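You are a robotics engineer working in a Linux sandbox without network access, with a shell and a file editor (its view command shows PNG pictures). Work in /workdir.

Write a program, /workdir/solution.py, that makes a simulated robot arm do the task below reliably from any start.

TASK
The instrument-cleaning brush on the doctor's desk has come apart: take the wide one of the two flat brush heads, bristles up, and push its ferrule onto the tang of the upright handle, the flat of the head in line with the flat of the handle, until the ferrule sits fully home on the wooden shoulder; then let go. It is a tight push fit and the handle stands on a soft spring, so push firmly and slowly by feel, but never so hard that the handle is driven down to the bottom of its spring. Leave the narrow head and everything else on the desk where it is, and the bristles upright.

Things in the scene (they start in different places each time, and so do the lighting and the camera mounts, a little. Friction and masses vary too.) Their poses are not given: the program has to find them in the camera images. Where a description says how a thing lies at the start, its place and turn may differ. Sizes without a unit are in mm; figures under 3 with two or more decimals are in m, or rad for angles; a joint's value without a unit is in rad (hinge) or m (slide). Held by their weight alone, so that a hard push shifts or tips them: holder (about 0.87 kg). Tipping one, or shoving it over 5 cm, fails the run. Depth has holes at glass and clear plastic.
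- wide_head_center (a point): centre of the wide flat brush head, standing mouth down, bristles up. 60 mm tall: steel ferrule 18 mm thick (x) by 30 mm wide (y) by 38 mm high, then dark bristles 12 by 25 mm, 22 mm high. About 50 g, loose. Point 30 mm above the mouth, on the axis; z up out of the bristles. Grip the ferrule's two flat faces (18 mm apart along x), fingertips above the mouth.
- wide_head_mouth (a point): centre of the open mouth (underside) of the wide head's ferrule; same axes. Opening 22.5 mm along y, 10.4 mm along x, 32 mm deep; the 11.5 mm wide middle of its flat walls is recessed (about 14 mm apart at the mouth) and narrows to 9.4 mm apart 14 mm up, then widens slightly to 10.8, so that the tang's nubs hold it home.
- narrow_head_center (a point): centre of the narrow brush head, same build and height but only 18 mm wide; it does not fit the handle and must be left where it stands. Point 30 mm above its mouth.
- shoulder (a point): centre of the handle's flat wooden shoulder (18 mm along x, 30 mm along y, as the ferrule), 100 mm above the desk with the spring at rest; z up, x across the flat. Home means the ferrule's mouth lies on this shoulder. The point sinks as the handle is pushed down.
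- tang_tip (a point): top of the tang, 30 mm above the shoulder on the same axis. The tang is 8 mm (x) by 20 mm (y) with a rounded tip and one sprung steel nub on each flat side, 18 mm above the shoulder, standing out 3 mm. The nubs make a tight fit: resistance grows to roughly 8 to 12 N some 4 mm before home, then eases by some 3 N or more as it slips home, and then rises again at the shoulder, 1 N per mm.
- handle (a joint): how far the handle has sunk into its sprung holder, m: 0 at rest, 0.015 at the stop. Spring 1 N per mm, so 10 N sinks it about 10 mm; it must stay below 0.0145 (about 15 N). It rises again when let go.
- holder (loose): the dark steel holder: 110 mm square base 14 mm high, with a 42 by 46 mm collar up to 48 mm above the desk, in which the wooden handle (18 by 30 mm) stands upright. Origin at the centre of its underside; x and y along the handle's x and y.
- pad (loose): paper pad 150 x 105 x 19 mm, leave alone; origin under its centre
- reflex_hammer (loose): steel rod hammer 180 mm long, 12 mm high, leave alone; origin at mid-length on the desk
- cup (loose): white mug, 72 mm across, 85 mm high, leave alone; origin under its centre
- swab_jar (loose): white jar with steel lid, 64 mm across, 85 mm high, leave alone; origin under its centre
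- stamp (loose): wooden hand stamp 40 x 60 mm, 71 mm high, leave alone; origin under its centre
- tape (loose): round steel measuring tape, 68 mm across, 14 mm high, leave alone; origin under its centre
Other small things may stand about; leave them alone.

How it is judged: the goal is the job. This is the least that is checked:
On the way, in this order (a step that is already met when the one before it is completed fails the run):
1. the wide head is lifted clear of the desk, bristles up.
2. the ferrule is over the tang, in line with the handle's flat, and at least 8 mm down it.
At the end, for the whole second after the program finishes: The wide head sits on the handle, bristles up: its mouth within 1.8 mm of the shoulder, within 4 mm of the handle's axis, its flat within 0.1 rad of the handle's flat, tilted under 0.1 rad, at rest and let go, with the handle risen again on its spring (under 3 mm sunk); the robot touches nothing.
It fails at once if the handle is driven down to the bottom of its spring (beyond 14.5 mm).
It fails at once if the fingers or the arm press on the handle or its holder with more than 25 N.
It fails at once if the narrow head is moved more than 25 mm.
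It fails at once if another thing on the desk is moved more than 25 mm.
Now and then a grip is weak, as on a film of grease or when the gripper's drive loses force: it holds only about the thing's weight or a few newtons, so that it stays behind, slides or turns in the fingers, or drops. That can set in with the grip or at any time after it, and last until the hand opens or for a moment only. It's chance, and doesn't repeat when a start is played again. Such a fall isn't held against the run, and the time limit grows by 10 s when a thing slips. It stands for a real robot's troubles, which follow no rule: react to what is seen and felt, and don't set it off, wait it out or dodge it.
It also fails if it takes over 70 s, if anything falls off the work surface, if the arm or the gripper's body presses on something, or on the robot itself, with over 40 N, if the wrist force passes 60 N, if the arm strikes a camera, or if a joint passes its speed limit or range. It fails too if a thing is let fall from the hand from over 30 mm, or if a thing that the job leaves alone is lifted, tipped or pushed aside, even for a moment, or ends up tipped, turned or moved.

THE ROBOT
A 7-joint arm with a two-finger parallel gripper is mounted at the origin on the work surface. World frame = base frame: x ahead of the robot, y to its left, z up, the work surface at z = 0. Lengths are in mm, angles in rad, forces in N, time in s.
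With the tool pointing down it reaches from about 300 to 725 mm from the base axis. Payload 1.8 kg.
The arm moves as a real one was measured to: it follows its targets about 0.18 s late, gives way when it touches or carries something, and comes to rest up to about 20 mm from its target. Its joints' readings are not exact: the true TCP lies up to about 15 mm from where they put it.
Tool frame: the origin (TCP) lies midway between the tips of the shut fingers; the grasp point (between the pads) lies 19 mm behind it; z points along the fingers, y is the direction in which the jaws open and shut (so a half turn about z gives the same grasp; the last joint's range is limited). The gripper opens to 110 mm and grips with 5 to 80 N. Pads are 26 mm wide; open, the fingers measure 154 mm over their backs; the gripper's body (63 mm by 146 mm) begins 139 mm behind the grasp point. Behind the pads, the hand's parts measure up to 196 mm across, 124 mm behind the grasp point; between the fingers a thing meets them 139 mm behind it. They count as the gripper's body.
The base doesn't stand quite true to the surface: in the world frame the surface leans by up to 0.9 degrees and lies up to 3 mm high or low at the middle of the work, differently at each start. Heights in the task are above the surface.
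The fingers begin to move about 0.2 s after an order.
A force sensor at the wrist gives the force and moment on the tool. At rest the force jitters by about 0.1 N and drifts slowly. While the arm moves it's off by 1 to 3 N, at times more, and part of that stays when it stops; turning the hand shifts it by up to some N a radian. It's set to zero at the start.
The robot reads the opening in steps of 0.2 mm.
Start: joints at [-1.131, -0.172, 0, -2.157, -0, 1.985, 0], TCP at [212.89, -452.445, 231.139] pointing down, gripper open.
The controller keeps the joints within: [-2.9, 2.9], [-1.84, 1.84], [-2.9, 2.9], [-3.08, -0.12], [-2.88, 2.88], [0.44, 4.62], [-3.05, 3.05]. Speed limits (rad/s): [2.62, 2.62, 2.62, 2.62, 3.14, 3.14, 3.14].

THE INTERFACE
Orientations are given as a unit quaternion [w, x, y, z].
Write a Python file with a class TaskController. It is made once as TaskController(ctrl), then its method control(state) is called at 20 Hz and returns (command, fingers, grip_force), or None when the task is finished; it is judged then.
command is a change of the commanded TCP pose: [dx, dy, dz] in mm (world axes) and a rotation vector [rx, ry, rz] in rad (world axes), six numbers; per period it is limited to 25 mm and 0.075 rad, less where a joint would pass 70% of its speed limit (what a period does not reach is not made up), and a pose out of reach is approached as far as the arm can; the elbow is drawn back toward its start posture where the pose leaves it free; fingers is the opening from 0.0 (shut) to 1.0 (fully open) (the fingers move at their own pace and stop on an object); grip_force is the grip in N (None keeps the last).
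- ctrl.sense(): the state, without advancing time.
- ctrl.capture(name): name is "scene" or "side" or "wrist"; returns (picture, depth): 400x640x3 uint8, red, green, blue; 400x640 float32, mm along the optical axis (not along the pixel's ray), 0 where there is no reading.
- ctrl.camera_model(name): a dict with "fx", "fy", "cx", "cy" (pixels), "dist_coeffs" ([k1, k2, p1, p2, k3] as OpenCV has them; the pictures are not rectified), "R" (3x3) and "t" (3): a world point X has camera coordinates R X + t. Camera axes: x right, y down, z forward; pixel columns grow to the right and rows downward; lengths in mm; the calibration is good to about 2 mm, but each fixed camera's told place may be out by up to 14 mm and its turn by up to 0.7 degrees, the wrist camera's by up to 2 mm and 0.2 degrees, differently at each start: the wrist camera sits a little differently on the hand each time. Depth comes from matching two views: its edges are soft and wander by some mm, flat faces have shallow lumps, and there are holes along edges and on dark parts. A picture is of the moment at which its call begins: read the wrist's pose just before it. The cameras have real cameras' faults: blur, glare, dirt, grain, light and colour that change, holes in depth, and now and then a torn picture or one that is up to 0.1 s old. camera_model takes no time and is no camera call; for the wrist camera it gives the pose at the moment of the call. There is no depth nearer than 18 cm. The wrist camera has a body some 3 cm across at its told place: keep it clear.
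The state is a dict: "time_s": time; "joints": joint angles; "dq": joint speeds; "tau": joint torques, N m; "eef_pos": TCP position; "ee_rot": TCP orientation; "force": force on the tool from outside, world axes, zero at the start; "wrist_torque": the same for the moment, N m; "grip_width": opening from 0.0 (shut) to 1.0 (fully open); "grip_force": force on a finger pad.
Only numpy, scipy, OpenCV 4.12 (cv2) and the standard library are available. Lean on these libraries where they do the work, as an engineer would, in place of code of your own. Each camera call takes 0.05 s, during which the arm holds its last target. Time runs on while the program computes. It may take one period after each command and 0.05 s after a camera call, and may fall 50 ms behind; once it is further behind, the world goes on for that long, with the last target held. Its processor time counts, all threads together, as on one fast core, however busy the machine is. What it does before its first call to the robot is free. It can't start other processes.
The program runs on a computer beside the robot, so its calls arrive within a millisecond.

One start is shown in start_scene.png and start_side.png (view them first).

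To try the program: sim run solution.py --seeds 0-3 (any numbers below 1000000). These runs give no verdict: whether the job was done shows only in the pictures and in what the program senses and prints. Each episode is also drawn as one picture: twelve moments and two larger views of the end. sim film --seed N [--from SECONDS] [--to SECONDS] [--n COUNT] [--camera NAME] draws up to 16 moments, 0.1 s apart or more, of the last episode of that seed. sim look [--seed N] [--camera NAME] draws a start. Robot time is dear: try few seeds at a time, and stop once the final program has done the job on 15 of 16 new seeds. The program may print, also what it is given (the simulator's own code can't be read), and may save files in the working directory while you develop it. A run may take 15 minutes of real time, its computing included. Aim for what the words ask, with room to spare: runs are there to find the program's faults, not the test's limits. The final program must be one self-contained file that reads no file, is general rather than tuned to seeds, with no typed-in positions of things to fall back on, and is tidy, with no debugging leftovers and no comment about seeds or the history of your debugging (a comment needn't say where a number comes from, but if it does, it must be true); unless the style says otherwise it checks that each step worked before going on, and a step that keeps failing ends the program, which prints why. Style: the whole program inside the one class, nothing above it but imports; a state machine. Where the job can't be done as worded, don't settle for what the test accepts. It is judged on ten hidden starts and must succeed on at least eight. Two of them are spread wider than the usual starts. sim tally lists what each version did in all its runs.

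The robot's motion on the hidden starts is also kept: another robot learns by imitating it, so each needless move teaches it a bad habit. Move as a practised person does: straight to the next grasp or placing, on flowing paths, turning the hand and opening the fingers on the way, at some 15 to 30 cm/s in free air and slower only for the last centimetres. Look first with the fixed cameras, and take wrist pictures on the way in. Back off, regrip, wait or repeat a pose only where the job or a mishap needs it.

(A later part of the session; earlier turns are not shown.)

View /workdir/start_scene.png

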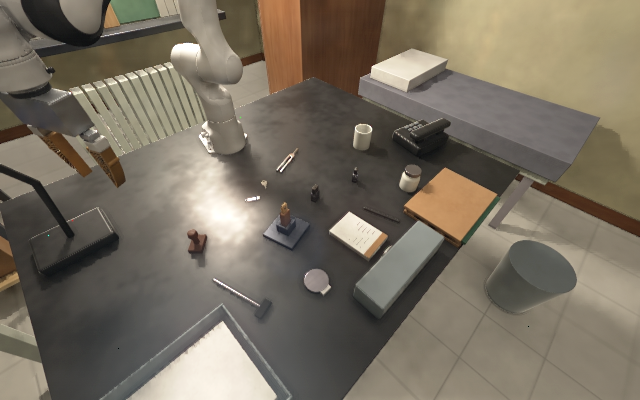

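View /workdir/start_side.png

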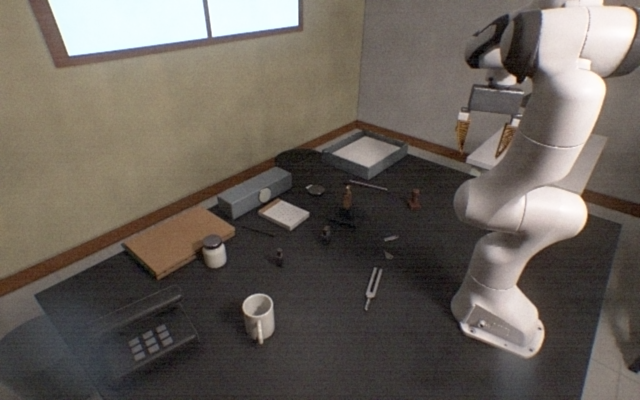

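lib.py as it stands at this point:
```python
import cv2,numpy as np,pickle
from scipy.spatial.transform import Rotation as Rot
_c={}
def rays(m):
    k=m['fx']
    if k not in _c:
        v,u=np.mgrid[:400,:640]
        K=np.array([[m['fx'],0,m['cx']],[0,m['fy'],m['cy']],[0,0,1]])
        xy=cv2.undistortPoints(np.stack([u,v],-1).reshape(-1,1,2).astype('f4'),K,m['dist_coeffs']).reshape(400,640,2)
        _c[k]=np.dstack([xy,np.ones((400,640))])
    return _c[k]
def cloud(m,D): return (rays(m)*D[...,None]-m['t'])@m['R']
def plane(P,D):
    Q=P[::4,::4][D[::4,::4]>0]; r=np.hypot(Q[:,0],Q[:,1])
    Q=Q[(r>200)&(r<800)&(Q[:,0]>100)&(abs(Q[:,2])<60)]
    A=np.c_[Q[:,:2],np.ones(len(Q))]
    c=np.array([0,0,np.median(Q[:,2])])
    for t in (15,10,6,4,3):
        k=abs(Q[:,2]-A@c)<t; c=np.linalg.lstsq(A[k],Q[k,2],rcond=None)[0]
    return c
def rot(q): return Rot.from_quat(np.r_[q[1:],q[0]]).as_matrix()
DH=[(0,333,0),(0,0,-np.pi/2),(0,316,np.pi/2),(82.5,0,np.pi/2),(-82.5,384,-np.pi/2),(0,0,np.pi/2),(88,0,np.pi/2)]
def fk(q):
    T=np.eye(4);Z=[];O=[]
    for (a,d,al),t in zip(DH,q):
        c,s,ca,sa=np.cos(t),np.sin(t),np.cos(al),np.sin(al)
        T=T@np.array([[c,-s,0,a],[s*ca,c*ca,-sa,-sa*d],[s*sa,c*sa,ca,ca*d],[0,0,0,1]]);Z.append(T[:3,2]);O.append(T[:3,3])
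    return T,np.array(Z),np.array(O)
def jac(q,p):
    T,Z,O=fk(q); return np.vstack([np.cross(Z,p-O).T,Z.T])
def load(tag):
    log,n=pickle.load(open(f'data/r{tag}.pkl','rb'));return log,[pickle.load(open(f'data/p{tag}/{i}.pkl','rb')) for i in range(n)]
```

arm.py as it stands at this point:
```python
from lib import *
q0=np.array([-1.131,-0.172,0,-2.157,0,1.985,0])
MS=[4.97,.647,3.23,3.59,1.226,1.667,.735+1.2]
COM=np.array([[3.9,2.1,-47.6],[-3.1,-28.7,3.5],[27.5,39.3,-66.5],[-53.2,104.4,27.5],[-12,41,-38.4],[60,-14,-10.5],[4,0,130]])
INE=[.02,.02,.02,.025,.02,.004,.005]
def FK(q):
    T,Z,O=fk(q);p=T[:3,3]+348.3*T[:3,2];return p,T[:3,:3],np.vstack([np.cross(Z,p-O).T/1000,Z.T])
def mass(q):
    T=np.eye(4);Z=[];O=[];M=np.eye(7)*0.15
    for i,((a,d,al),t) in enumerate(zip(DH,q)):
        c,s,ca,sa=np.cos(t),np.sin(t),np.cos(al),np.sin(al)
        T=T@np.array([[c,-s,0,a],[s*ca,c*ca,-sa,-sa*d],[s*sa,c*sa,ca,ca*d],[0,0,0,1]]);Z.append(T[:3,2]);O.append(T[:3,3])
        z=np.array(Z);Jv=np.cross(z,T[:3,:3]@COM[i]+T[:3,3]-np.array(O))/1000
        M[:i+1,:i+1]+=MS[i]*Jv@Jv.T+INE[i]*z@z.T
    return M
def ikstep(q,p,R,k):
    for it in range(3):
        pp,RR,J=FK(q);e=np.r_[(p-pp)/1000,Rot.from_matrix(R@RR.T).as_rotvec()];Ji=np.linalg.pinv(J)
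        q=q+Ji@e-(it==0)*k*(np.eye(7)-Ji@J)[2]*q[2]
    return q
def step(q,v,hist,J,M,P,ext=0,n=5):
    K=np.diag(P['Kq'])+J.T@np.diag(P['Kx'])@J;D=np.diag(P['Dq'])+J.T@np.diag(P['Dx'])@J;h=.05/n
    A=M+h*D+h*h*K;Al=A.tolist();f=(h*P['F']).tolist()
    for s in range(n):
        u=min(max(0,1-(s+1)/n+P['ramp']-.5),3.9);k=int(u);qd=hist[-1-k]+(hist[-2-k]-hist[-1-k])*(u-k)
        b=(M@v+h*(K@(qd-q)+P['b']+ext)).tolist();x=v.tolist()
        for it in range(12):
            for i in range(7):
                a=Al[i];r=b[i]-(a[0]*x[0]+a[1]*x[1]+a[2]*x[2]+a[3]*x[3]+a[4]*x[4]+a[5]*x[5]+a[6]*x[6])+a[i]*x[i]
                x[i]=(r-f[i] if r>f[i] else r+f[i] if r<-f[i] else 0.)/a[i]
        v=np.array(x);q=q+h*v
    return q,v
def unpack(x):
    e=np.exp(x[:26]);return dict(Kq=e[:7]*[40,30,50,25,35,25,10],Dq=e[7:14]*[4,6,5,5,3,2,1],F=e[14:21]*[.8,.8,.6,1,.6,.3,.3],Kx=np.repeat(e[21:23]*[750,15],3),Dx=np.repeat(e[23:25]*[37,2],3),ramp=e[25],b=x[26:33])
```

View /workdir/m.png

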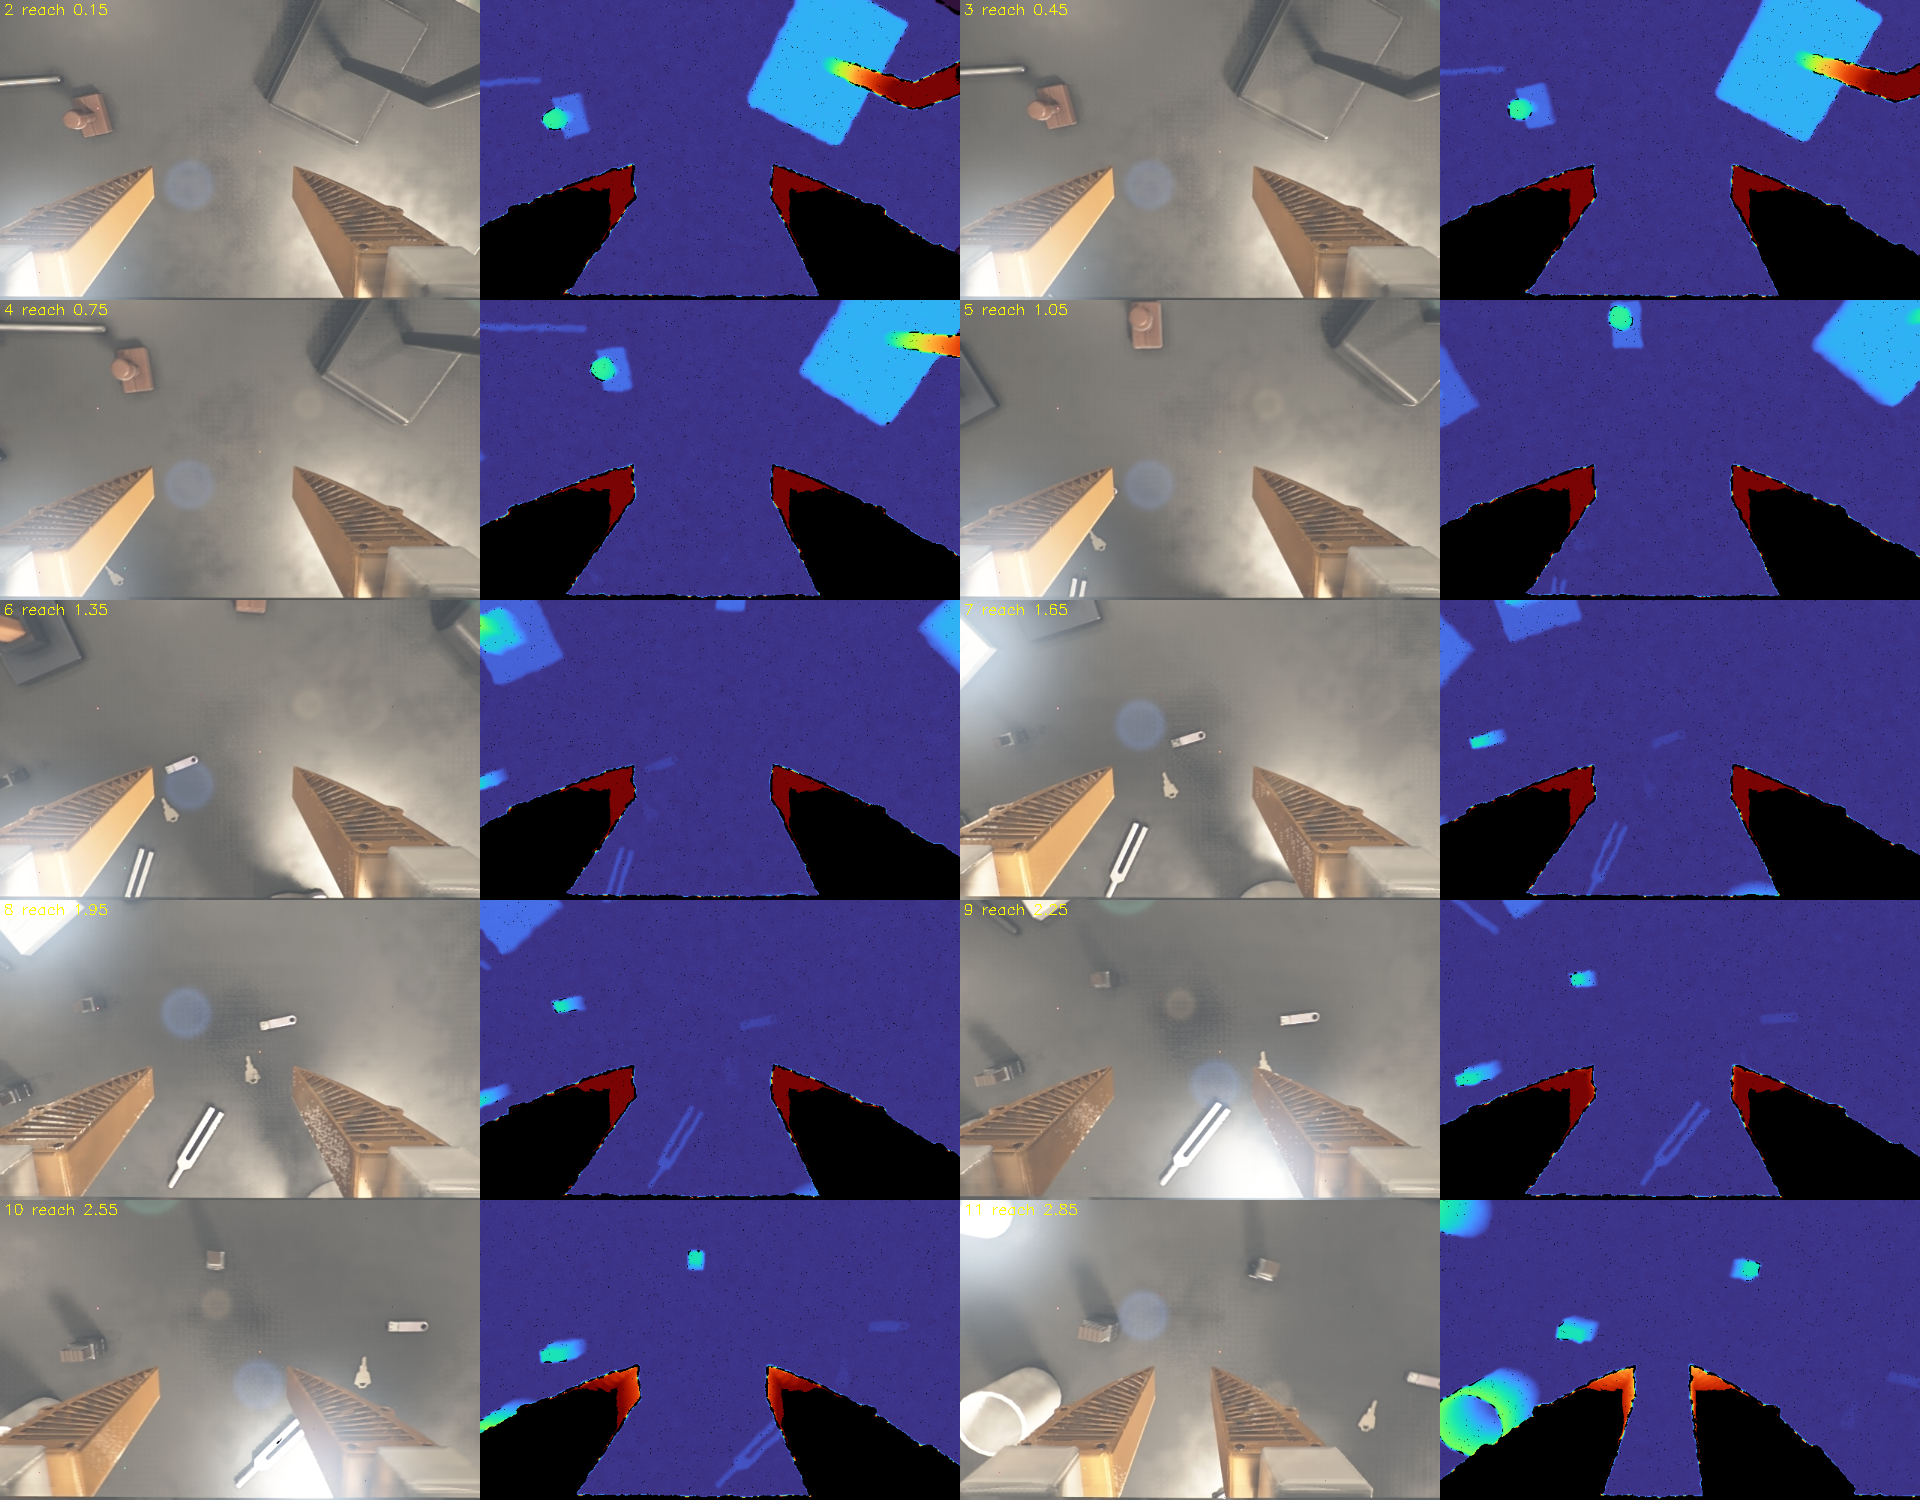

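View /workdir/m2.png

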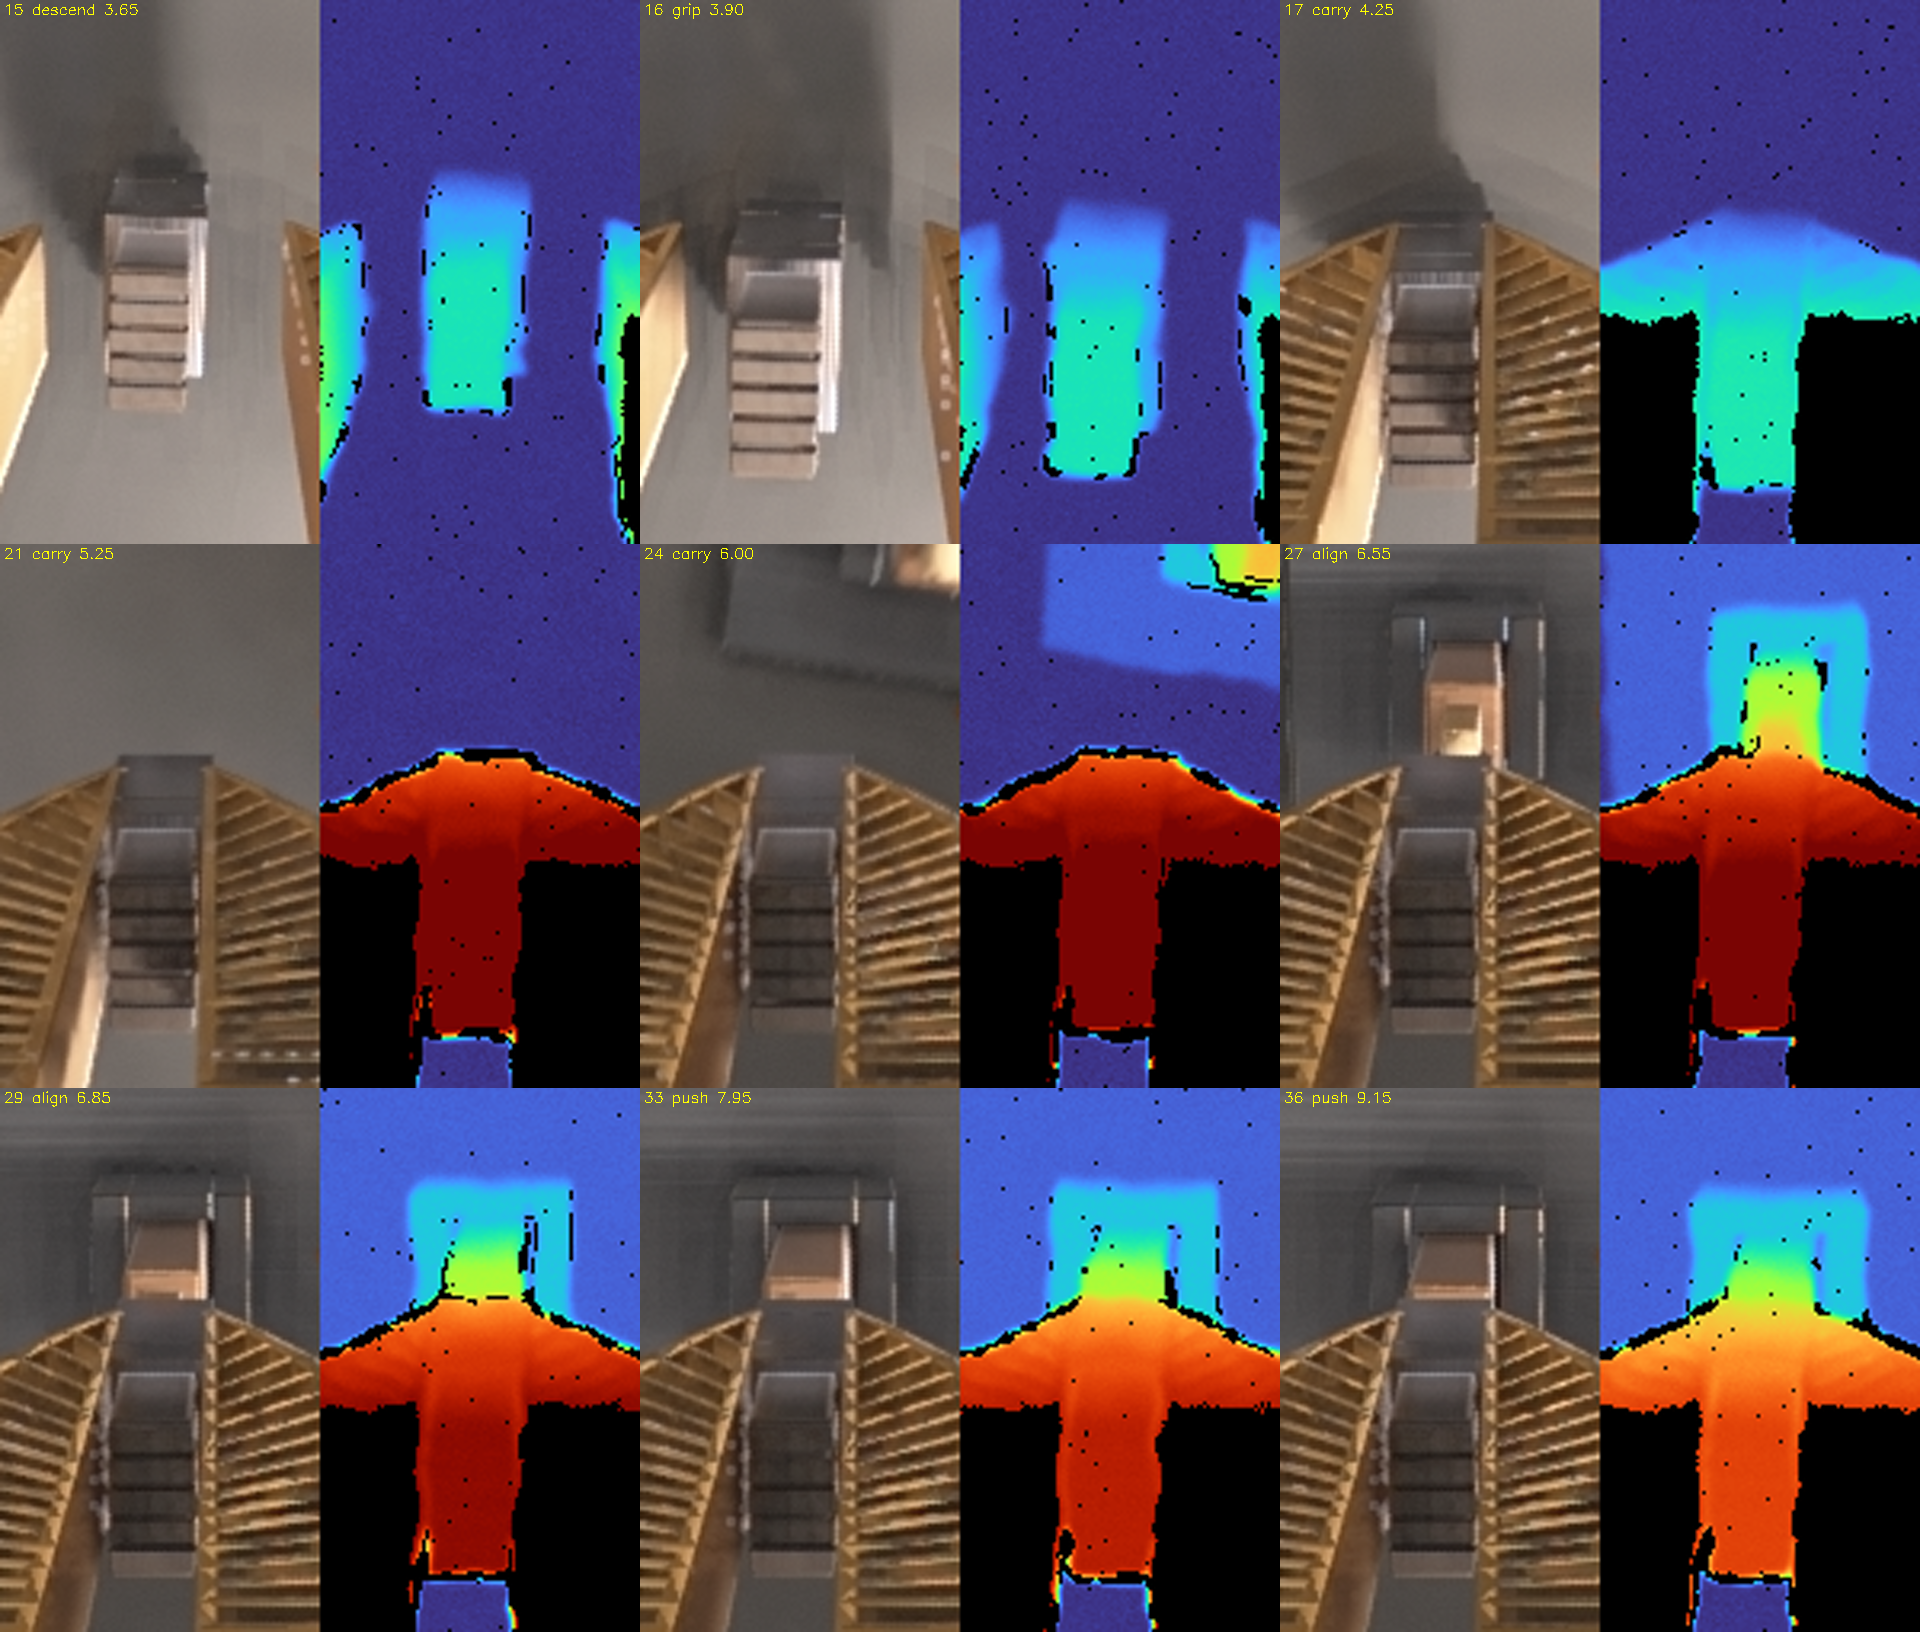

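```bash
cd /workdir; cat > a4.py <<'E'
from arm import *
import sys
from scipy.optimize import least_squares
from multiprocessing import Pool
np.set_printoptions(suppress=True,linewidth=200,precision=3)
def prep(L):
    t=np.array([l[0]['time_s'] for l in L]);Q=np.array([l[0]['joints'] for l in L]);tc=[l[3] for l in L]
    p0,R0,_=FK(q0);dp=p0-L[0][0]['eef_pos'];dR=R0@rot(L[0][0]['ee_rot']).T
    def qds(k):
        q=q0;o=[]
        for st,p,R,_ in L: q=ikstep(q,p+dp,dR@R,k);o.append(q)
        return np.array(o)
    n=int(round(t[-1]/.05));ci=np.searchsorted(np.array(tc)-.01,np.arange(n)*.05)-1
    mi=np.searchsorted(t-.01,np.arange(n)*.05)-1
    return dict(t=t,Q=Q,A=qds(.03),B=qds(.05),J=[FK(q)[2] for q in Q],M=[mass(q) for q in Q],ci=ci,mi=mi,obs={int(round(x/.05)):i for i,x in enumerate(t)},n=n)
D=[]
log,pics=pickle.load(open('data/p1.pkl','rb'));pt=[p[1]['time_s'] for p in pics]
D.append(prep([(s,p,R,s['time_s']+.05*any(abs(s['time_s']-x)<.01 for x in pt)) for s,p,R in log]))
for tag,T in eval(sys.argv[1]):
    log,_=pickle.load(open(f'data/r{tag}.pkl','rb'));D.append(prep([(l[0],l[3][0],l[3][1]*[1,-1,-1],l[4]) for l in log[:-1] if l[4]<T]))
def res(x,split=False):
    P=unpack(x);o=[]
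    for k,d in enumerate(D):
        r=[];QD=d['A']+(d['B']-d['A'])*(.5+x[33]);q=d['Q'][0].copy();v=np.zeros(7);pr=[q0]*5
        for i in range(d['n']):
            pr.append(QD[d['ci'][i]] if d['ci'][i]>=0 else q0);j=d['mi'][i]
            q,v=step(q,v,pr,d['J'][j],d['M'][j]*np.exp(x[34])+np.diag(.15*(np.exp(x[35:42]*2)-1)),P)
            if i+1 in d['obs']: e=q-d['Q'][d['obs'][i+1]];r.append(np.r_[e*200,(d['J'][j]@e)[:3]*1000])
        o.append(np.array(r))
    if split: return o
    return np.r_[np.vstack(o).ravel(),x*3]
def jf(x):
    r=pool.map(res,[x]+[x+.02*e for e in np.eye(42)]);return ((np.array(r[1:])-r[0])/.02).T
pool=Pool(4)
x=np.zeros(42);x[25]=.3
s=least_squares(res,x,jf,max_nfev=40,loss='soft_l1');[print(r.std(0)) for r in res(s.x,1)];print(unpack(s.x),s.x[33:]);np.save('arm2.npy',s.x)
E
time OMP_NUM_THREADS=1 python3 a4.py '[(5291,9),(6459,7.7)]'
```

```text
[0.915 0.737 0.986 0.586 0.59  0.457 0.481 1.133 1.19  0.954]
[2.362 0.901 2.647 0.626 0.847 0.493 0.981 1.211 2.149 1.841]
[1.518 0.968 1.649 0.626 0.756 0.518 0.804 1.767 1.816 1.888]
{'Kq': array([ 31.407,  37.746,  80.583,  11.726, 130.756,  34.61 ,   6.901]), 'Dq': array([ 3.655,  6.77 ,  8.538,  2.998, 12.855,  3.329,  0.719]), 'F': array([0.53 , 0.64 , 1.361, 0.54 , 2.73 , 0.732, 0.297]), 'Kx': array([153.428, 153.428, 153.428,   8.317,   8.317,   8.317]), 'Dx': array([9.284, 9.284, 9.284, 1.082, 1.082, 1.082]), 'ramp': np.float64(1.8729614333011733), 'b': array([ 0.201,  0.609, -0.211, -0.557,  0.084,  0.233, -0.018])} [ 0.32  -0.531 -0.929  0.471 -1.223 -0.016 -0.197  0.215 -0.3  ]

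real	0m48.064s
user	2m39.069s
sys	0m0.213s
```

```bash
cd /workdir; cat > a5.py <<'E'
import sys;sys.argv=['','[(5291,9),(6459,7.7)]']
s=open('a4.py').read();s=s[:s.index('def res')].replace("return dict(t=t,","return dict(V=np.array([l[0]['dq'] for l in L]),T=np.array([l[0]['tau'] for l in L]),t=t,");exec(s)
def greg(q):
    T=np.eye(4);Z=[];O=[];Y=np.zeros((7,28))
    for i,((a,d,al),t) in enumerate(zip(DH,q)):
        c,s,ca,sa=np.cos(t),np.sin(t),np.cos(al),np.sin(al)
        T=T@np.array([[c,-s,0,a],[s*ca,c*ca,-sa,-sa*d],[s*sa,c*sa,ca,ca*d],[0,0,0,1]]);Z.append(T[:3,2]);O.append(T[:3,3]);z=np.array(Z)
        Y[:i+1,4*i]=np.cross(z,T[:3,3]-np.array(O))[:,2]/1000
        for k in range(3):Y[:i+1,4*i+1+k]=np.cross(z,T[:3,k])[:,2]
    return Y
for d in D:
  G=[greg(q) for q in d['Q']];out=[]
  for w in (0,.25,.5,.75,1):
   for dl in (0,.5,1,1.5,2):
    QD=d['A']+(d['B']-d['A'])*w;X=[];y=[]
    for n,i in d['obs'].items():
        if n<8: continue
        k=int(dl);qd=QD[d['ci'][n-1-k]]*(1-dl+k)+QD[d['ci'][n-2-k]]*(dl-k);e=qd-d['Q'][i];v=d['V'][i];J=d['J'][i]
        X.append(np.c_[np.diag(e),J[:3].T@J[:3]@e,J[3:].T@J[3:]@e,-np.diag(v),-J[:3].T@J[:3]@v,-J[3:].T@J[3:]@v,np.eye(7),G[i]]);y.append(d['T'][i])
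    X=np.vstack(X);y=np.concatenate(y);c=np.linalg.lstsq(X,y,rcond=1e-7)[0];r=(y-X@c).reshape(-1,7);out.append((r.std(),w,dl,r.std(0),c[:9],c[9:18]))
  for o in sorted(out,key=lambda o:o[0])[:3]: print(*o)
E
python3 a5.py
```

```text
0.18723907261121395 0.75 1 [0.271 0.165 0.241 0.184 0.14  0.175 0.047] [ 45.835  49.463  49.8    30.275  21.459  30.076   5.262 199.182  19.762] [ 6.273  7.49   5.351  6.961  4.369  3.121  0.753 14.899  2.584]
0.18778505465101686 1 1 [0.265 0.155 0.255 0.178 0.147 0.179 0.048] [ 34.584  49.846  40.921  30.826  14.948  29.9     8.726 203.117  15.597] [ 4.913  7.526  5.135  7.179  2.967  3.095  1.132 15.397  2.041]
0.19282593401350437 1 0.5 [0.261 0.174 0.254 0.193 0.137 0.17  0.111] [ 34.807  45.226  40.685  29.141  15.545  29.304   8.714 185.111  12.66 ] [ 5.795  7.449  6.209  7.272  3.598  3.636  1.301 17.395  1.913]
0.35039225835194465 0.75 1 [0.457 0.295 0.468 0.389 0.342 0.244 0.131] [ 13.721  40.312  57.186  12.512  21.564  22.404   9.434 221.926   5.984] [ 1.97   6.63   5.899  2.611  2.25   3.391  0.747 23.686  0.854]
0.3629993347876636 0.75 1.5 [0.544 0.246 0.483 0.349 0.352 0.245 0.165] [ 11.045  56.367  95.835  18.751  24.962  32.973  13.304 300.301   5.082] [ 0.972  8.526 10.243  3.739  2.349  4.737  1.001 30.808  0.596]
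0.3669471225749871 1 1 [0.503 0.304 0.489 0.381 0.348 0.281 0.116] [  5.427  40.536  34.709   7.983  25.428  24.581  10.85  229.955   4.946] [ 1.163  6.57   3.894  2.246  3.018  4.099  1.072 25.445  0.627]
0.4009838889841994 0.75 1 [0.582 0.362 0.518 0.412 0.346 0.29  0.116] [ 27.711  41.315  58.998   8.568  23.756  20.471   9.568 229.51    8.853] [ 2.865  7.167  8.564  2.007  1.258  3.652  0.781 22.058  1.12 ]
0.413987027414421 0.75 1.5 [0.657 0.271 0.524 0.42  0.348 0.324 0.133] [ 32.349  55.958  92.494  11.461  25.586  26.889  10.579 297.057   8.148] [ 2.467  9.135 11.142  3.111  0.9    4.382  0.657 24.447  0.75 ]
0.4321869462020527 0.5 1 [0.641 0.378 0.568 0.403 0.371 0.334 0.139] [ 11.524  38.958  30.122   9.008  13.504  19.481   7.951 250.261  11.432] [ 1.899  6.775  2.673  1.901 -0.536  3.574  0.516 24.342  1.418]
```

```bash
cd /workdir; python3 - <<'E'
s=open('arm.py').read()
s=s[:s.index('def unpack')]+'''def unpack(x):
    e=np.exp(x[:26]);return dict(Kq=e[:7]*[40,45,50,28,22,30,8],Dq=e[7:14]*[5.5,7.3,5.3,6.5,3.8,3.1,1],F=e[14:21]*[.8,1,.8,1,.7,.7,.35],Kx=np.repeat(e[21:23]*[200,16],3),Dx=np.repeat(e[23:25]*[15,2.2],3),ramp=e[25],b=x[26:33])
'''
open('arm.py','w').write(s)
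s=open('a4.py').read()
s=s[:s.index('def res')]+'''
def res(a):
    x,k=a;P=unpack(x);d=D[k]
    r=[];QD=d['A']+(d['B']-d['A'])*(.5+x[33]);q=d['Q'][0].copy();v=np.zeros(7);pr=[q0]*5
    for i in range(d['n']):
        pr.append(QD[d['ci'][i]] if d['ci'][i]>=0 else q0);j=d['mi'][i]
        q,v=step(q,v,pr,d['J'][j],d['M'][j]*np.exp(x[34])+np.diag(.15*(np.exp(x[35:42]*2)-1)),P)
        if i+1 in d['obs']: e=q-d['Q'][d['obs'][i+1]];r.append(np.r_[e*200,(d['J'][j]@e)[:3]*1000])
    return np.r_[np.ravel(r),x*np.r_[[12]*14,[4]*7,[8]*4,2,[4]*7,2,[4]*8]]
def jf(x):
    r=pool.map(res,[(y,k) for y in [x]+[x+.02*e for e in np.eye(42)]]);return ((np.array(r[1:])-r[0])/.02).T
pool=Pool(4);XS=[]
for k in range(len(D)):
    x=np.zeros(42);x[25]=.4
    s=least_squares(lambda x:res((x,k)),x,jf,max_nfev=40);print(s.fun[:-42].reshape(-1,10).std(0));print(unpack(s.x),s.x[33:]);XS.append(s.x)
np.save('arm2.npy',XS)
'''
open('a4.py','w').write(s)
E
time OMP_NUM_THREADS=1 python3 a4.py '[(5291,9),(6459,7.7)]'
```

```text
[0.626 0.402 0.89  0.421 0.369 0.467 0.402 0.932 1.116 0.895]
{'Kq': array([41.401, 32.787, 80.616, 24.717, 24.345, 39.162,  8.968]), 'Dq': array([5.388, 4.902, 6.311, 4.827, 4.044, 3.671, 1.107]), 'F': array([0.739, 0.732, 1.478, 0.868, 0.791, 0.922, 0.417]), 'Kx': array([166.698, 166.698, 166.698,  10.805,  10.805,  10.805]), 'Dx': array([12.787, 12.787, 12.787,  1.375,  1.375,  1.375]), 'ramp': np.float64(1.667562391647142), 'b': array([ 0.354,  0.568, -0.186, -0.792, -0.023,  0.28 , -0.016])} [ 0.274 -0.256 -0.458  0.024  0.414  0.395  0.243  0.212 -0.251]
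[0.852 0.863 1.077 0.461 0.91  0.616 0.733 1.073 1.959 1.394]
{'Kq': array([18.682, 36.479, 38.967, 23.461, 34.492, 44.027,  9.095]), 'Dq': array([3.773, 7.001, 6.776, 6.718, 3.296, 3.871, 0.954]), 'F': array([0.655, 0.429, 1.601, 0.982, 1.028, 1.181, 0.273]), 'Kx': array([244.145, 244.145, 244.145,  13.653,  13.653,  13.653]), 'Dx': array([17.518, 17.518, 17.518,  2.218,  2.218,  2.218]), 'ramp': np.float64(1.6511622605684582), 'b': array([ 0.265,  0.597,  0.625, -0.955, -0.825,  0.263, -0.167])} [ 0.514 -0.652  0.773  0.842 -0.617  0.155 -0.45  -0.023 -0.39 ]
[1.395 0.923 1.403 0.647 1.203 0.578 0.835 1.429 1.481 1.784]
{'Kq': array([35.445, 45.549, 59.606, 20.221, 49.985, 31.738,  8.769]), 'Dq': array([3.575, 7.796, 8.044, 5.397, 3.306, 3.112, 1.082]), 'F': array([0.376, 0.839, 0.81 , 0.511, 1.416, 0.71 , 0.333]), 'Kx': array([180.774, 180.774, 180.774,  12.703,  12.703,  12.703]), 'Dx': array([12.358, 12.358, 12.358,  1.825,  1.825,  1.825]), 'ramp': np.float64(1.9622587405641123), 'b': array([ 0.19 ,  0.741, -0.408, -0.7  , -0.086,  0.167, -0.002])} [ 0.322 -0.612 -0.184  0.571 -0.823  0.327 -0.207  0.078 -0.531]
/workdir/arm.py:26: RuntimeWarning: invalid value encountered in matmul
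  b=(M@v+h*(K@(qd-q)+P['b']+ext)).tolist();x=v.tolist()
/workdir/arm.py:26: RuntimeWarning: invalid value encountered in add
  b=(M@v+h*(K@(qd-q)+P['b']+ext)).tolist();x=v.tolist()
/workdir/a4.py:28: RuntimeWarning: invalid value encountered in matmul
  if i+1 in d['obs']: e=q-d['Q'][d['obs'][i+1]];r.append(np.r_[e*200,(d['J'][j]@e)[:3]*1000])
/workdir/arm.py:31: RuntimeWarning: invalid value encountered in add
  v=np.array(x);q=q+h*v
scipy/optimize/_lsq/trf.py:527: RuntimeWarning: overflow encountered in dot
  cost_new = 0.5 * np.dot(f_new, f_new)

real	0m34.704s
user	1m51.375s
sys	0m0.417s
```

```bash
cd /workdir; cat > s2.py <<'E'
from arm import *
from multiprocessing import Pool
import sys
np.set_printoptions(suppress=True,linewidth=200,precision=2)
XS=np.load('arm2.npy')
KQ=np.array([35,38,55,23,30,36,9.]);KX=np.repeat([195,13.],3);DQ=np.array([4.5,6.3,6.5,5.4,3.6,3.5,1.05]);DX=np.repeat([14,1.8],3);FR=np.array([.55,.7,1,.8,.9,.85,.35]);B0=np.array([.25,.62,0,-.8,0,.24,0])
def yawR(y): return np.array([[np.cos(y),np.sin(y),0],[np.sin(y),-np.cos(y),0],[0,0,-1]])
def pf(t,span,ramp=.6):
    ramp=min(ramp,span/2);t=min(max(t,0),span);a,b=min(t/ramp,1),max(t-span+ramp,0)/ramp
    return (ramp*(a**3-a**4/2-b**3+b**4/2)+max(t-ramp,0))/(span-ramp)
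def rv(R): return cv2.Rodrigues(R)[0].ravel()
def trial(a):
    seed,g=a;rng=np.random.default_rng(seed);x=XS[seed%len(XS)].copy()
    x[:26]+=rng.normal(0,.08,26);x[14:21]+=rng.normal(0,.15,7);x[26:33]+=rng.normal(0,.1,7)*[1,1,.5,1,.3,.3,.1];P=unpack(x)
    A=np.array([rng.uniform(430,620),rng.uniform(50,250),12]);B=np.array([rng.uniform(420,600),rng.uniform(-150,0),165]);ya,yb=rng.uniform(-1,1,2)
    q=np.array([0.3,.2,0,-2.,0,2.2,0.3-ya])
    for i in range(30): q=ikstep(q,A,yawR(ya),.5)
    qd=q.copy();hist=[qd]*5;v=np.zeros(7);sh=rng.normal(0,.7,3);T=np.linalg.norm((B-A)[:2])/260+.7
    def ref(t):
        l=pf(t-.4,T,.7);p=A+(B-A)*np.r_[l,l,pf(t-.1,1.2)]+sh*pf(t-T-.3,.5)
        s=max(t-T,0);p[2]-=22*(s-.3*(1-np.exp(-s/.3)))
        return p,yawR(ya+(yb-ya)*l)
    I=np.zeros(6);E=[];nxt=0;ep=np.zeros(6)
    for i in range(int((T+2.4)/.05)):
        t=i*.05;p,R,J=FK(q);pr,Rr=ref(t)
        e=np.r_[(pr-p)/1000,rv(Rr@R.T)];E.append(np.r_[t-T,e*1000])
        if i%4!=3:
            L=g['lead']+g['dbl']*(i%4==2)
            Ji=np.linalg.pinv(J);(p0,R0),(pa,Ra),(pb,Rb),(pn,Rn)=ref(t+L-.1),ref(t+L-.05),ref(t+L),ref(t+.025)
            vr=np.r_[(pb-pa)/1000,rv(Rb@Ra.T)]/.05;ac=(vr-np.r_[(pa-p0)/1000,rv(Ra@R0.T)]/.05)/.05
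            de=np.r_[(pn-pr)/1000,rv(Rn@Rr.T)]/.025-J@(v+rng.normal(0,.0007,7))
            w=Ji@(vr+g['lam']*(e+g['tp']*de))-g['el']*(np.eye(7)-Ji@J)[2]*q[2]
            K=np.diag(KQ)+J.T@(KX[:,None]*J);D=np.diag(DQ)+J.T@(DX[:,None]*J)
            tau=np.r_[g['f13'],g['f'],g['f13'],[g['f']]*4]*FR*np.tanh(w/g['eps'])+g['d']*D@Ji@vr+(0.1*np.eye(7)+g['mm']*J[:3].T@J[:3])@Ji@ac
            lim=np.repeat([g['lim']/1000,.01],3)
            I+=g['ki']*.05*np.clip(e,-lim,lim)/(1+(np.linalg.norm(vr[:3])/g['vs'])**2)
            o=J@np.linalg.solve(K,tau-B0)+g['kp']*e+g['kd']*de+I
            qd=ikstep(qd,pb+o[:3]*1000,cv2.Rodrigues(o[3:])[0]@Rb,.045)
        hist.append(qd)
        q,v=step(q,v,hist,J,mass(q)*np.exp(x[34])+np.diag(np.maximum(.15*(np.exp(x[35:42]*2)-1),-.1)),P)
    E=np.array(E)
    if g.get('v'): print(E[::3])
    t=E[:,0];l=np.linalg.norm(E[:,1:3],axis=1)
    return np.linalg.norm(E[:,1:4],axis=1).max(),l[(t>.3)&(t<1)].max(),l[t>1].max(),np.sqrt(np.mean(l[t>1]**2)),abs(E[t>1,3]).max(),np.linalg.norm(E[t>1,4:],axis=1).max()
def ev(g,n=24,o=0):
    r=np.array(pool.map(trial,[(s+o,g) for s in range(n)]));return np.sqrt((r**2).mean(0))@[.04,.25,1,1,.2,.02],r
if __name__=='__main__':
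  pool=Pool(4);old=dict(lead=.125,dbl=1e-3,lam=4,tp=1e-3,el=.75,f=1,f13=1.1,eps=.006,d=1,mm=5,lim=2,ki=2,vs=.06,kp=.6,kd=1e-3)
  c,r=ev(old);print(c,r.mean(0),r.max(0))
  b=dict(lead=.125,dbl=.025,lam=2,tp=.1,el=.75,f=.8,f13=.6,eps=.008,d=1,mm=4,lim=2,ki=1.5,vs=.06,kp=.4,kd=.05)
  c,r=ev(b);print(c,r.mean(0),r.max(0))
  ks=list(b);mu=np.log([b[k] for k in ks]);sd=np.array([.1 if k in('lead','d') else .2 if k in('f','f13','el') else .45 for k in ks]);rng=np.random.default_rng(0)
  for gen in range(14):
    Z=mu+sd*rng.normal(size=(20,len(ks)));C=np.array([ev(dict(zip(ks,np.exp(z))),16,gen*16)[0] for z in Z]);el=Z[np.argsort(C)[:5]];mu=el.mean(0);sd*=.94
    g=dict(zip(ks,np.exp(mu).round(4).tolist()));c,r=ev(g);print(round(c,2),r.mean(0),r.max(0),g,flush=True)
E
time OMP_NUM_THREADS=1 python3 s2.py
```

```bash
cd /workdir; cat > off.py <<'E'
from lib import *
import importlib,solution
from types import SimpleNamespace as NS
np.set_printoptions(suppress=True,linewidth=220,precision=2)
def mk():
    c=solution.TaskController(None);return c
def view(c,p):
    c.now,c.speed,c.pos,c.rot=p['now'],p['speed'],p['pos'],p['rot'];c.width=p['width'];return c.develop(p['name'],p['m'],p['rgb'],p['depth'])
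E
cat > v3.py <<'E'
from off import *
log,P=load(6459);c=mk()
for i,p in enumerate(P):
    if i<15: continue
    v=view(c,p);X=(v.points-p['pos'])@p['rot'];ok=v.depth>0
    k=ok&(abs(X[...,1]-1)<4)&(abs(X[...,0])<9)&(X[...,2]>35)&(X[...,2]<60);q=X[k]
    s=''
    if len(q)>30: s=np.polyfit(q[:,0],q[:,2],1)
    k=ok&(abs(X[...,1]-1)<5)&(abs(X[...,0]-12)<1.5)&(abs(v.height-95)<12)
    print(i,p['state'],p['now'],s,len(q),'hand h',round(p['pos']@v.up-v.level,1),'shoulder',np.median(v.height[k]) if k.any() else '', 'base',np.median(v.height[abs(v.height-14)<3]), 'collar',np.median(v.height[abs(v.height-48)<3]),(c.mouth() if 0 else ''))
v=view(c,P[27]);X=(v.points-P[27]['pos'])@P[27]['rot']
for r in range(200,310,2): print(r,X[r,292:298].mean(0),v.depth[r,294])
E
python3 v3.py
```

```text
3.91174237063041 [6.89 3.82 1.37 0.74 0.96 4.68] [12.69  6.33  2.56  1.35  2.85 10.3 ]
4.085376157174662 [6.25 4.01 1.27 0.81 0.62 6.21] [11.1   6.05  3.69  2.55  2.83 13.99]
3.26 [7.28 2.39 1.06 0.69 0.56 5.65] [11.91  4.13  2.67  1.56  2.95 12.38] {'lead': 0.1247, 'dbl': 0.0315, 'lam': 2.8622, 'tp': 0.0935, 'el': 0.7876, 'f': 0.8235, 'f13': 0.6101, 'eps': 0.0095, 'd': 0.9739, 'mm': 2.0945, 'lim': 1.8751, 'ki': 1.8638, 'vs': 0.0577, 'kp': 0.341, 'kd': 0.0536}
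2.78 [7.65 2.04 0.86 0.54 0.53 5.15] [12.02  3.38  2.48  1.12  2.63 12.88] {'lead': 0.1278, 'dbl': 0.0271, 'lam': 3.9293, 'tp': 0.0757, 'el': 0.8612, 'f': 0.8461, 'f13': 0.6499, 'eps': 0.0074, 'd': 0.9691, 'mm': 1.5385, 'lim': 2.2335, 'ki': 1.605, 'vs': 0.0661, 'kp': 0.4908, 'kd': 0.0453}
2.91 [8.74 1.81 0.92 0.58 0.57 5.54] [12.23  3.17  2.57  1.19  2.73 13.44] {'lead': 0.1198, 'dbl': 0.0159, 'lam': 3.4598, 'tp': 0.0797, 'el': 0.8882, 'f': 0.861, 'f13': 0.6687, 'eps': 0.0094, 'd': 0.9211, 'mm': 1.2218, 'lim': 2.1387, 'ki': 1.7349, 'vs': 0.0396, 'kp': 0.4584, 'kd': 0.0455}
2.59 [7.64 1.82 0.81 0.5  0.58 4.75] [11.04  3.    2.29  1.09  2.65 10.2 ] {'lead': 0.1283, 'dbl': 0.0121, 'lam': 4.23, 'tp': 0.0665, 'el': 0.8431, 'f': 0.8598, 'f13': 0.6423, 'eps': 0.0127, 'd': 0.9226, 'mm': 1.221, 'lim': 2.2494, 'ki': 2.0666, 'vs': 0.0415, 'kp': 0.6174, 'kd': 0.0506}
2.45 [6.97 1.83 0.8  0.47 0.53 4.52] [9.97 2.95 2.15 1.03 1.65 9.11] {'lead': 0.1337, 'dbl': 0.0148, 'lam': 4.2825, 'tp': 0.0623, 'el': 0.8427, 'f': 0.8581, 'f13': 0.6094, 'eps': 0.0148, 'd': 0.886, 'mm': 1.03, 'lim': 2.3546, 'ki': 2.0501, 'vs': 0.0493, 'kp': 0.7433, 'kd': 0.0583}
2.41 [7.46 1.6  0.81 0.48 0.55 4.43] [10.2   2.73  1.98  0.89  1.59  8.61] {'lead': 0.1294, 'dbl': 0.0139, 'lam': 4.3323, 'tp': 0.0603, 'el': 0.8354, 'f': 0.9314, 'f13': 0.6348, 'eps': 0.0155, 'd': 0.8646, 'mm': 0.6984, 'lim': 1.9146, 'ki': 2.06, 'vs': 0.0585, 'kp': 0.7661, 'kd': 0.0618}
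2.48 [7.54 1.6  0.82 0.5  0.55 4.77] [10.53  2.77  2.25  1.07  2.22  8.94] {'lead': 0.1276, 'dbl': 0.014, 'lam': 3.6544, 'tp': 0.0572, 'el': 0.8412, 'f': 0.8822, 'f13': 0.6064, 'eps': 0.0165, 'd': 0.9112, 'mm': 0.6314, 'lim': 1.7627, 'ki': 2.0913, 'vs': 0.0625, 'kp': 0.6946, 'kd': 0.0717}
2.57 [7.92 1.66 0.84 0.51 0.62 5.15] [11.34  2.81  2.19  1.    2.78  9.36] {'lead': 0.1345, 'dbl': 0.0128, 'lam': 2.9426, 'tp': 0.0511, 'el': 0.9049, 'f': 0.9426, 'f13': 0.5831, 'eps': 0.0212, 'd': 0.8796, 'mm': 0.4964, 'lim': 1.5987, 'ki': 2.129, 'vs': 0.0695, 'kp': 0.669, 'kd': 0.0539}
2.52 [7.68 1.65 0.83 0.5  0.58 4.94] [11.08  2.88  2.28  1.02  2.49  8.79] {'lead': 0.1376, 'dbl': 0.0145, 'lam': 3.1958, 'tp': 0.0492, 'el': 0.8659, 'f': 0.9503, 'f13': 0.5344, 'eps': 0.021, 'd': 0.8653, 'mm': 0.4428, 'lim': 1.4701, 'ki': 2.1776, 'vs': 0.0691, 'kp': 0.6701, 'kd': 0.0589}
2.46 [7.65 1.64 0.81 0.48 0.56 4.64] [11.1   2.82  2.19  0.98  2.35  7.38] {'lead': 0.1369, 'dbl': 0.0144, 'lam': 3.0546, 'tp': 0.0481, 'el': 0.8436, 'f': 0.9309, 'f13': 0.5436, 'eps': 0.0196, 'd': 0.8975, 'mm': 0.419, 'lim': 1.2914, 'ki': 2.646, 'vs': 0.0704, 'kp': 0.6921, 'kd': 0.0626}
2.37 [7.78 1.54 0.78 0.43 0.59 3.67] [11.51  2.8   1.99  0.97  2.52  6.58] {'lead': 0.1377, 'dbl': 0.016, 'lam': 3.3449, 'tp': 0.0551, 'el': 0.7426, 'f': 1.0006, 'f13': 0.5154, 'eps': 0.016, 'd': 0.8945, 'mm': 0.3897, 'lim': 1.2258, 'ki': 3.5772, 'vs': 0.0762, 'kp': 0.6589, 'kd': 0.0628}
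2.31 [7.68 1.5  0.78 0.42 0.59 3.5 ] [11.32  2.75  1.83  0.92  2.27  6.08] {'lead': 0.1364, 'dbl': 0.0138, 'lam': 3.5745, 'tp': 0.0518, 'el': 0.7169, 'f': 1.0185, 'f13': 0.5252, 'eps': 0.015, 'd': 0.8989, 'mm': 0.3133, 'lim': 1.3176, 'ki': 3.6165, 'vs': 0.082, 'kp': 0.6779, 'kd': 0.0717}
2.26 [7.58 1.56 0.75 0.39 0.6  2.99] [11.47  2.87  2.04  0.88  2.34  5.35] {'lead': 0.1386, 'dbl': 0.0172, 'lam': 4.0401, 'tp': 0.0544, 'el': 0.6832, 'f': 1.0093, 'f13': 0.5496, 'eps': 0.0137, 'd': 0.8911, 'mm': 0.3291, 'lim': 1.2128, 'ki': 4.9013, 'vs': 0.0968, 'kp': 0.6678, 'kd': 0.0714}
2.19 [7.27 1.55 0.76 0.39 0.5  3.16] [10.96  2.89  1.96  0.83  1.44  6.09] {'lead': 0.1376, 'dbl': 0.019, 'lam': 4.0558, 'tp': 0.0595, 'el': 0.667, 'f': 0.9609, 'f13': 0.5421, 'eps': 0.0129, 'd': 0.8622, 'mm': 0.2693, 'lim': 1.2723, 'ki': 5.145, 'vs': 0.1084, 'kp': 0.6887, 'kd': 0.0805}

real	2m7.985s
user	7m59.805s
sys	0m0.846s
```

```text
15 descend 3.65  0 hand h 32.3 shoulder  base 13.742463 collar 48.16231 
16 grip 3.9 [ 0.   48.73] 614 hand h 11.6 shoulder  base 13.817095 collar 47.56379 
17 carry 4.25 [-0.3  47.72] 739 hand h 14.2 shoulder  base 13.760047 collar 47.610153 
18 carry 4.5 [-0.24 47.96] 715 hand h 17.2 shoulder  base 13.805829 collar 47.693974 
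19 carry 4.75 [-0.25 47.96] 722 hand h 62.9 shoulder 87.46956 base 13.7842 collar 48.143196 
20 carry 5.0 [-0.15 48.25] 674 hand h 135.3 shoulder  base 13.793413 collar 47.51822 
21 carry 5.25 [-0.22 48.03] 708 hand h 166.7 shoulder  base 14.019321 collar 47.86554 
22 carry 5.5 [-0.23 48.1 ] 715 hand h 165.7 shoulder  base 14.038125 collar 47.910164 
23 carry 5.75 [-0.24 48.02] 718 hand h 170.6 shoulder  base 14.117893 collar 47.778305 
24 carry 6.0 [-0.19 48.14] 695 hand h 169.2 shoulder  base 14.069353 collar 47.73827 
25 align 6.25 [-0.15 48.3 ] 670 hand h 170.3 shoulder 99.32794 base 14.065234 collar 47.873882 
26 align 6.4 [-0.26 47.96] 720 hand h 167.8 shoulder 99.55074 base 14.028546 collar 47.740154 
27 align 6.55 [-0.14 48.29] 672 hand h 160.7 shoulder 100.710724 base 14.087908 collar 47.801525 
28 align 6.7 [-0.24 48.  ] 721 hand h 153.0 shoulder 97.77737 base 14.06804 collar 47.81893 
29 align 6.85 [-0.26 47.89] 729 hand h 149.3 shoulder  base 14.024184 collar 47.621544 
30 align 7.0 [-0.27 47.83] 726 hand h 148.7 shoulder 92.35719 base 14.02176 collar 47.663868 
31 push 7.15 [-0.19 48.17] 702 hand h 148.7 shoulder 100.91353 base 14.025551 collar 47.743294 
32 push 7.55 [-0.24 47.97] 721 hand h 140.7 shoulder  base 14.089319 collar 47.772785 
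33 push 7.95 [-0.22 48.14] 696 hand h 137.3 shoulder 92.45417 base 14.114233 collar 47.914997 
34 push 8.35 [-0.17 48.2 ] 687 hand h 129.1 shoulder 94.13379 base 14.031758 collar 47.837856 
35 push 8.75 [-0.24 48.07] 703 hand h 126.1 shoulder 96.42191 base 14.012249 collar 47.747185 
36 push 9.15 [-0.17 48.26] 685 hand h 120.7 shoulder 91.13289 base 14.020592 collar 47.74915 
37 push 9.55 [-0.24 48.02] 723 hand h 114.2 shoulder 91.97571 base 14.058326 collar 47.84806 
38 push 9.95 [-0.16 48.28] 691 hand h 108.9 shoulder 93.74607 base 13.993382 collar 47.772575 
39 push 10.35 [-0.16 48.3 ] 690 hand h 101.7 shoulder 97.92522 base 14.018181 collar 47.855568 
40 push 10.75 [-0.28 47.91] 734 hand h 100.6 shoulder 98.242485 base 14.022312 collar 47.829094 
41 withdraw 12.5  0 hand h 180.3 shoulder 102.93385 base 14.093205 collar 47.72442 
200 [ 10.66   4.17 -60.88] 288.0767
202 [  9.55   4.11 -59.08] 288.47742
204 [  9.14   3.91 -54.36] 285.0208
206 [  9.13   3.64 -48.1 ] 276.8447
208 [  8.79   3.45 -43.46] 272.67044
210 [18.48  1.3   1.73] 0.0
212 [17.51  1.27  2.57] 0.0
214 [17.99  0.86  9.07] 264.37207
216 [20.69  0.07 23.74] 246.41028
218 [11.83  1.7  -5.33] 234.05899
220 [11.78  1.5  -0.95] 228.86876
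222 [11.77  1.31  3.38] 225.2992
224 [11.79  1.12  7.66] 221.89943
226 [11.85  0.93 11.89] 216.71136
228 [11.85  0.76 15.81] 212.52132
230 [11.89  0.58 19.73] 209.1984
232 [11.97  0.41 23.65] 205.14099
234 [11.5   0.33 25.64] 203.63559
236 [31.19 -3.1  91.1 ] 204.30597
238 [ 9.84  0.27 27.27] 203.9023
240 [ 9.57  0.17 29.74] 199.9548
242 [ 9.47  0.04 32.65] 198.08202
244 [ 9.57 -0.11 36.07] 194.01625
246 [ 9.34 -0.21 38.42] 190.69888
248 [ 9.27 -0.34 41.19] 189.47891
250 [ 9.08 -0.44 43.5 ] 187.1747
252 [ 9.05 -0.55 46.21] 184.09256
254 [ 8.58 -0.61 47.63] 183.46497
256 [ 7.88 -0.64 48.42] 182.88875
258 [ 6.94 -0.63 48.53] 182.77458
260 [ 6.15 -0.65 49.06] 181.89806
262 [ 5.08 -0.63 48.88] 182.79208
264 [ 3.86 -0.59 48.3 ] 184.24623
266 [ 3.08 -0.61 48.85] 183.29184
268 [ 2.05 -0.6  48.78] 183.3294
270 [ 1.08 -0.59 48.86] 183.42451
272 [-0.05 -0.57 48.56] 183.91397
274 [-1.11 -0.55 48.43] 185.21732
276 [-1.91 -0.56 48.94] 184.24828
278 [-2.86 -0.56 49.07] 184.16422
280 [-3.99 -0.54 48.82] 183.41809
282 [-4.99 -0.53 48.87] 184.1468
284 [-6.01 -0.51 48.86] 186.2704
286 [-6.86 -0.53 49.24] 184.61812
288 [-8.03 -0.5  48.94] 185.94827
290 [-9.12 -0.48 48.81] 186.08565
292 [-10.45  -0.44  48.19] 187.35068
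294 [-11.26  -0.45  48.66] 185.73378
296 [-12.22  -0.45  48.83] 186.3786
298 [-13.14  -0.45  49.08] 186.4438
300 [-18.6   -0.01  40.32] 196.59421
302 [ 9.04 -2.26 96.67] 271.5373
304 [-111.76    8.7  -135.94] 389.1609
306 [-126.49    9.92 -159.96] 415.78003
308 [-129.29    9.98 -160.84] 415.74826
```

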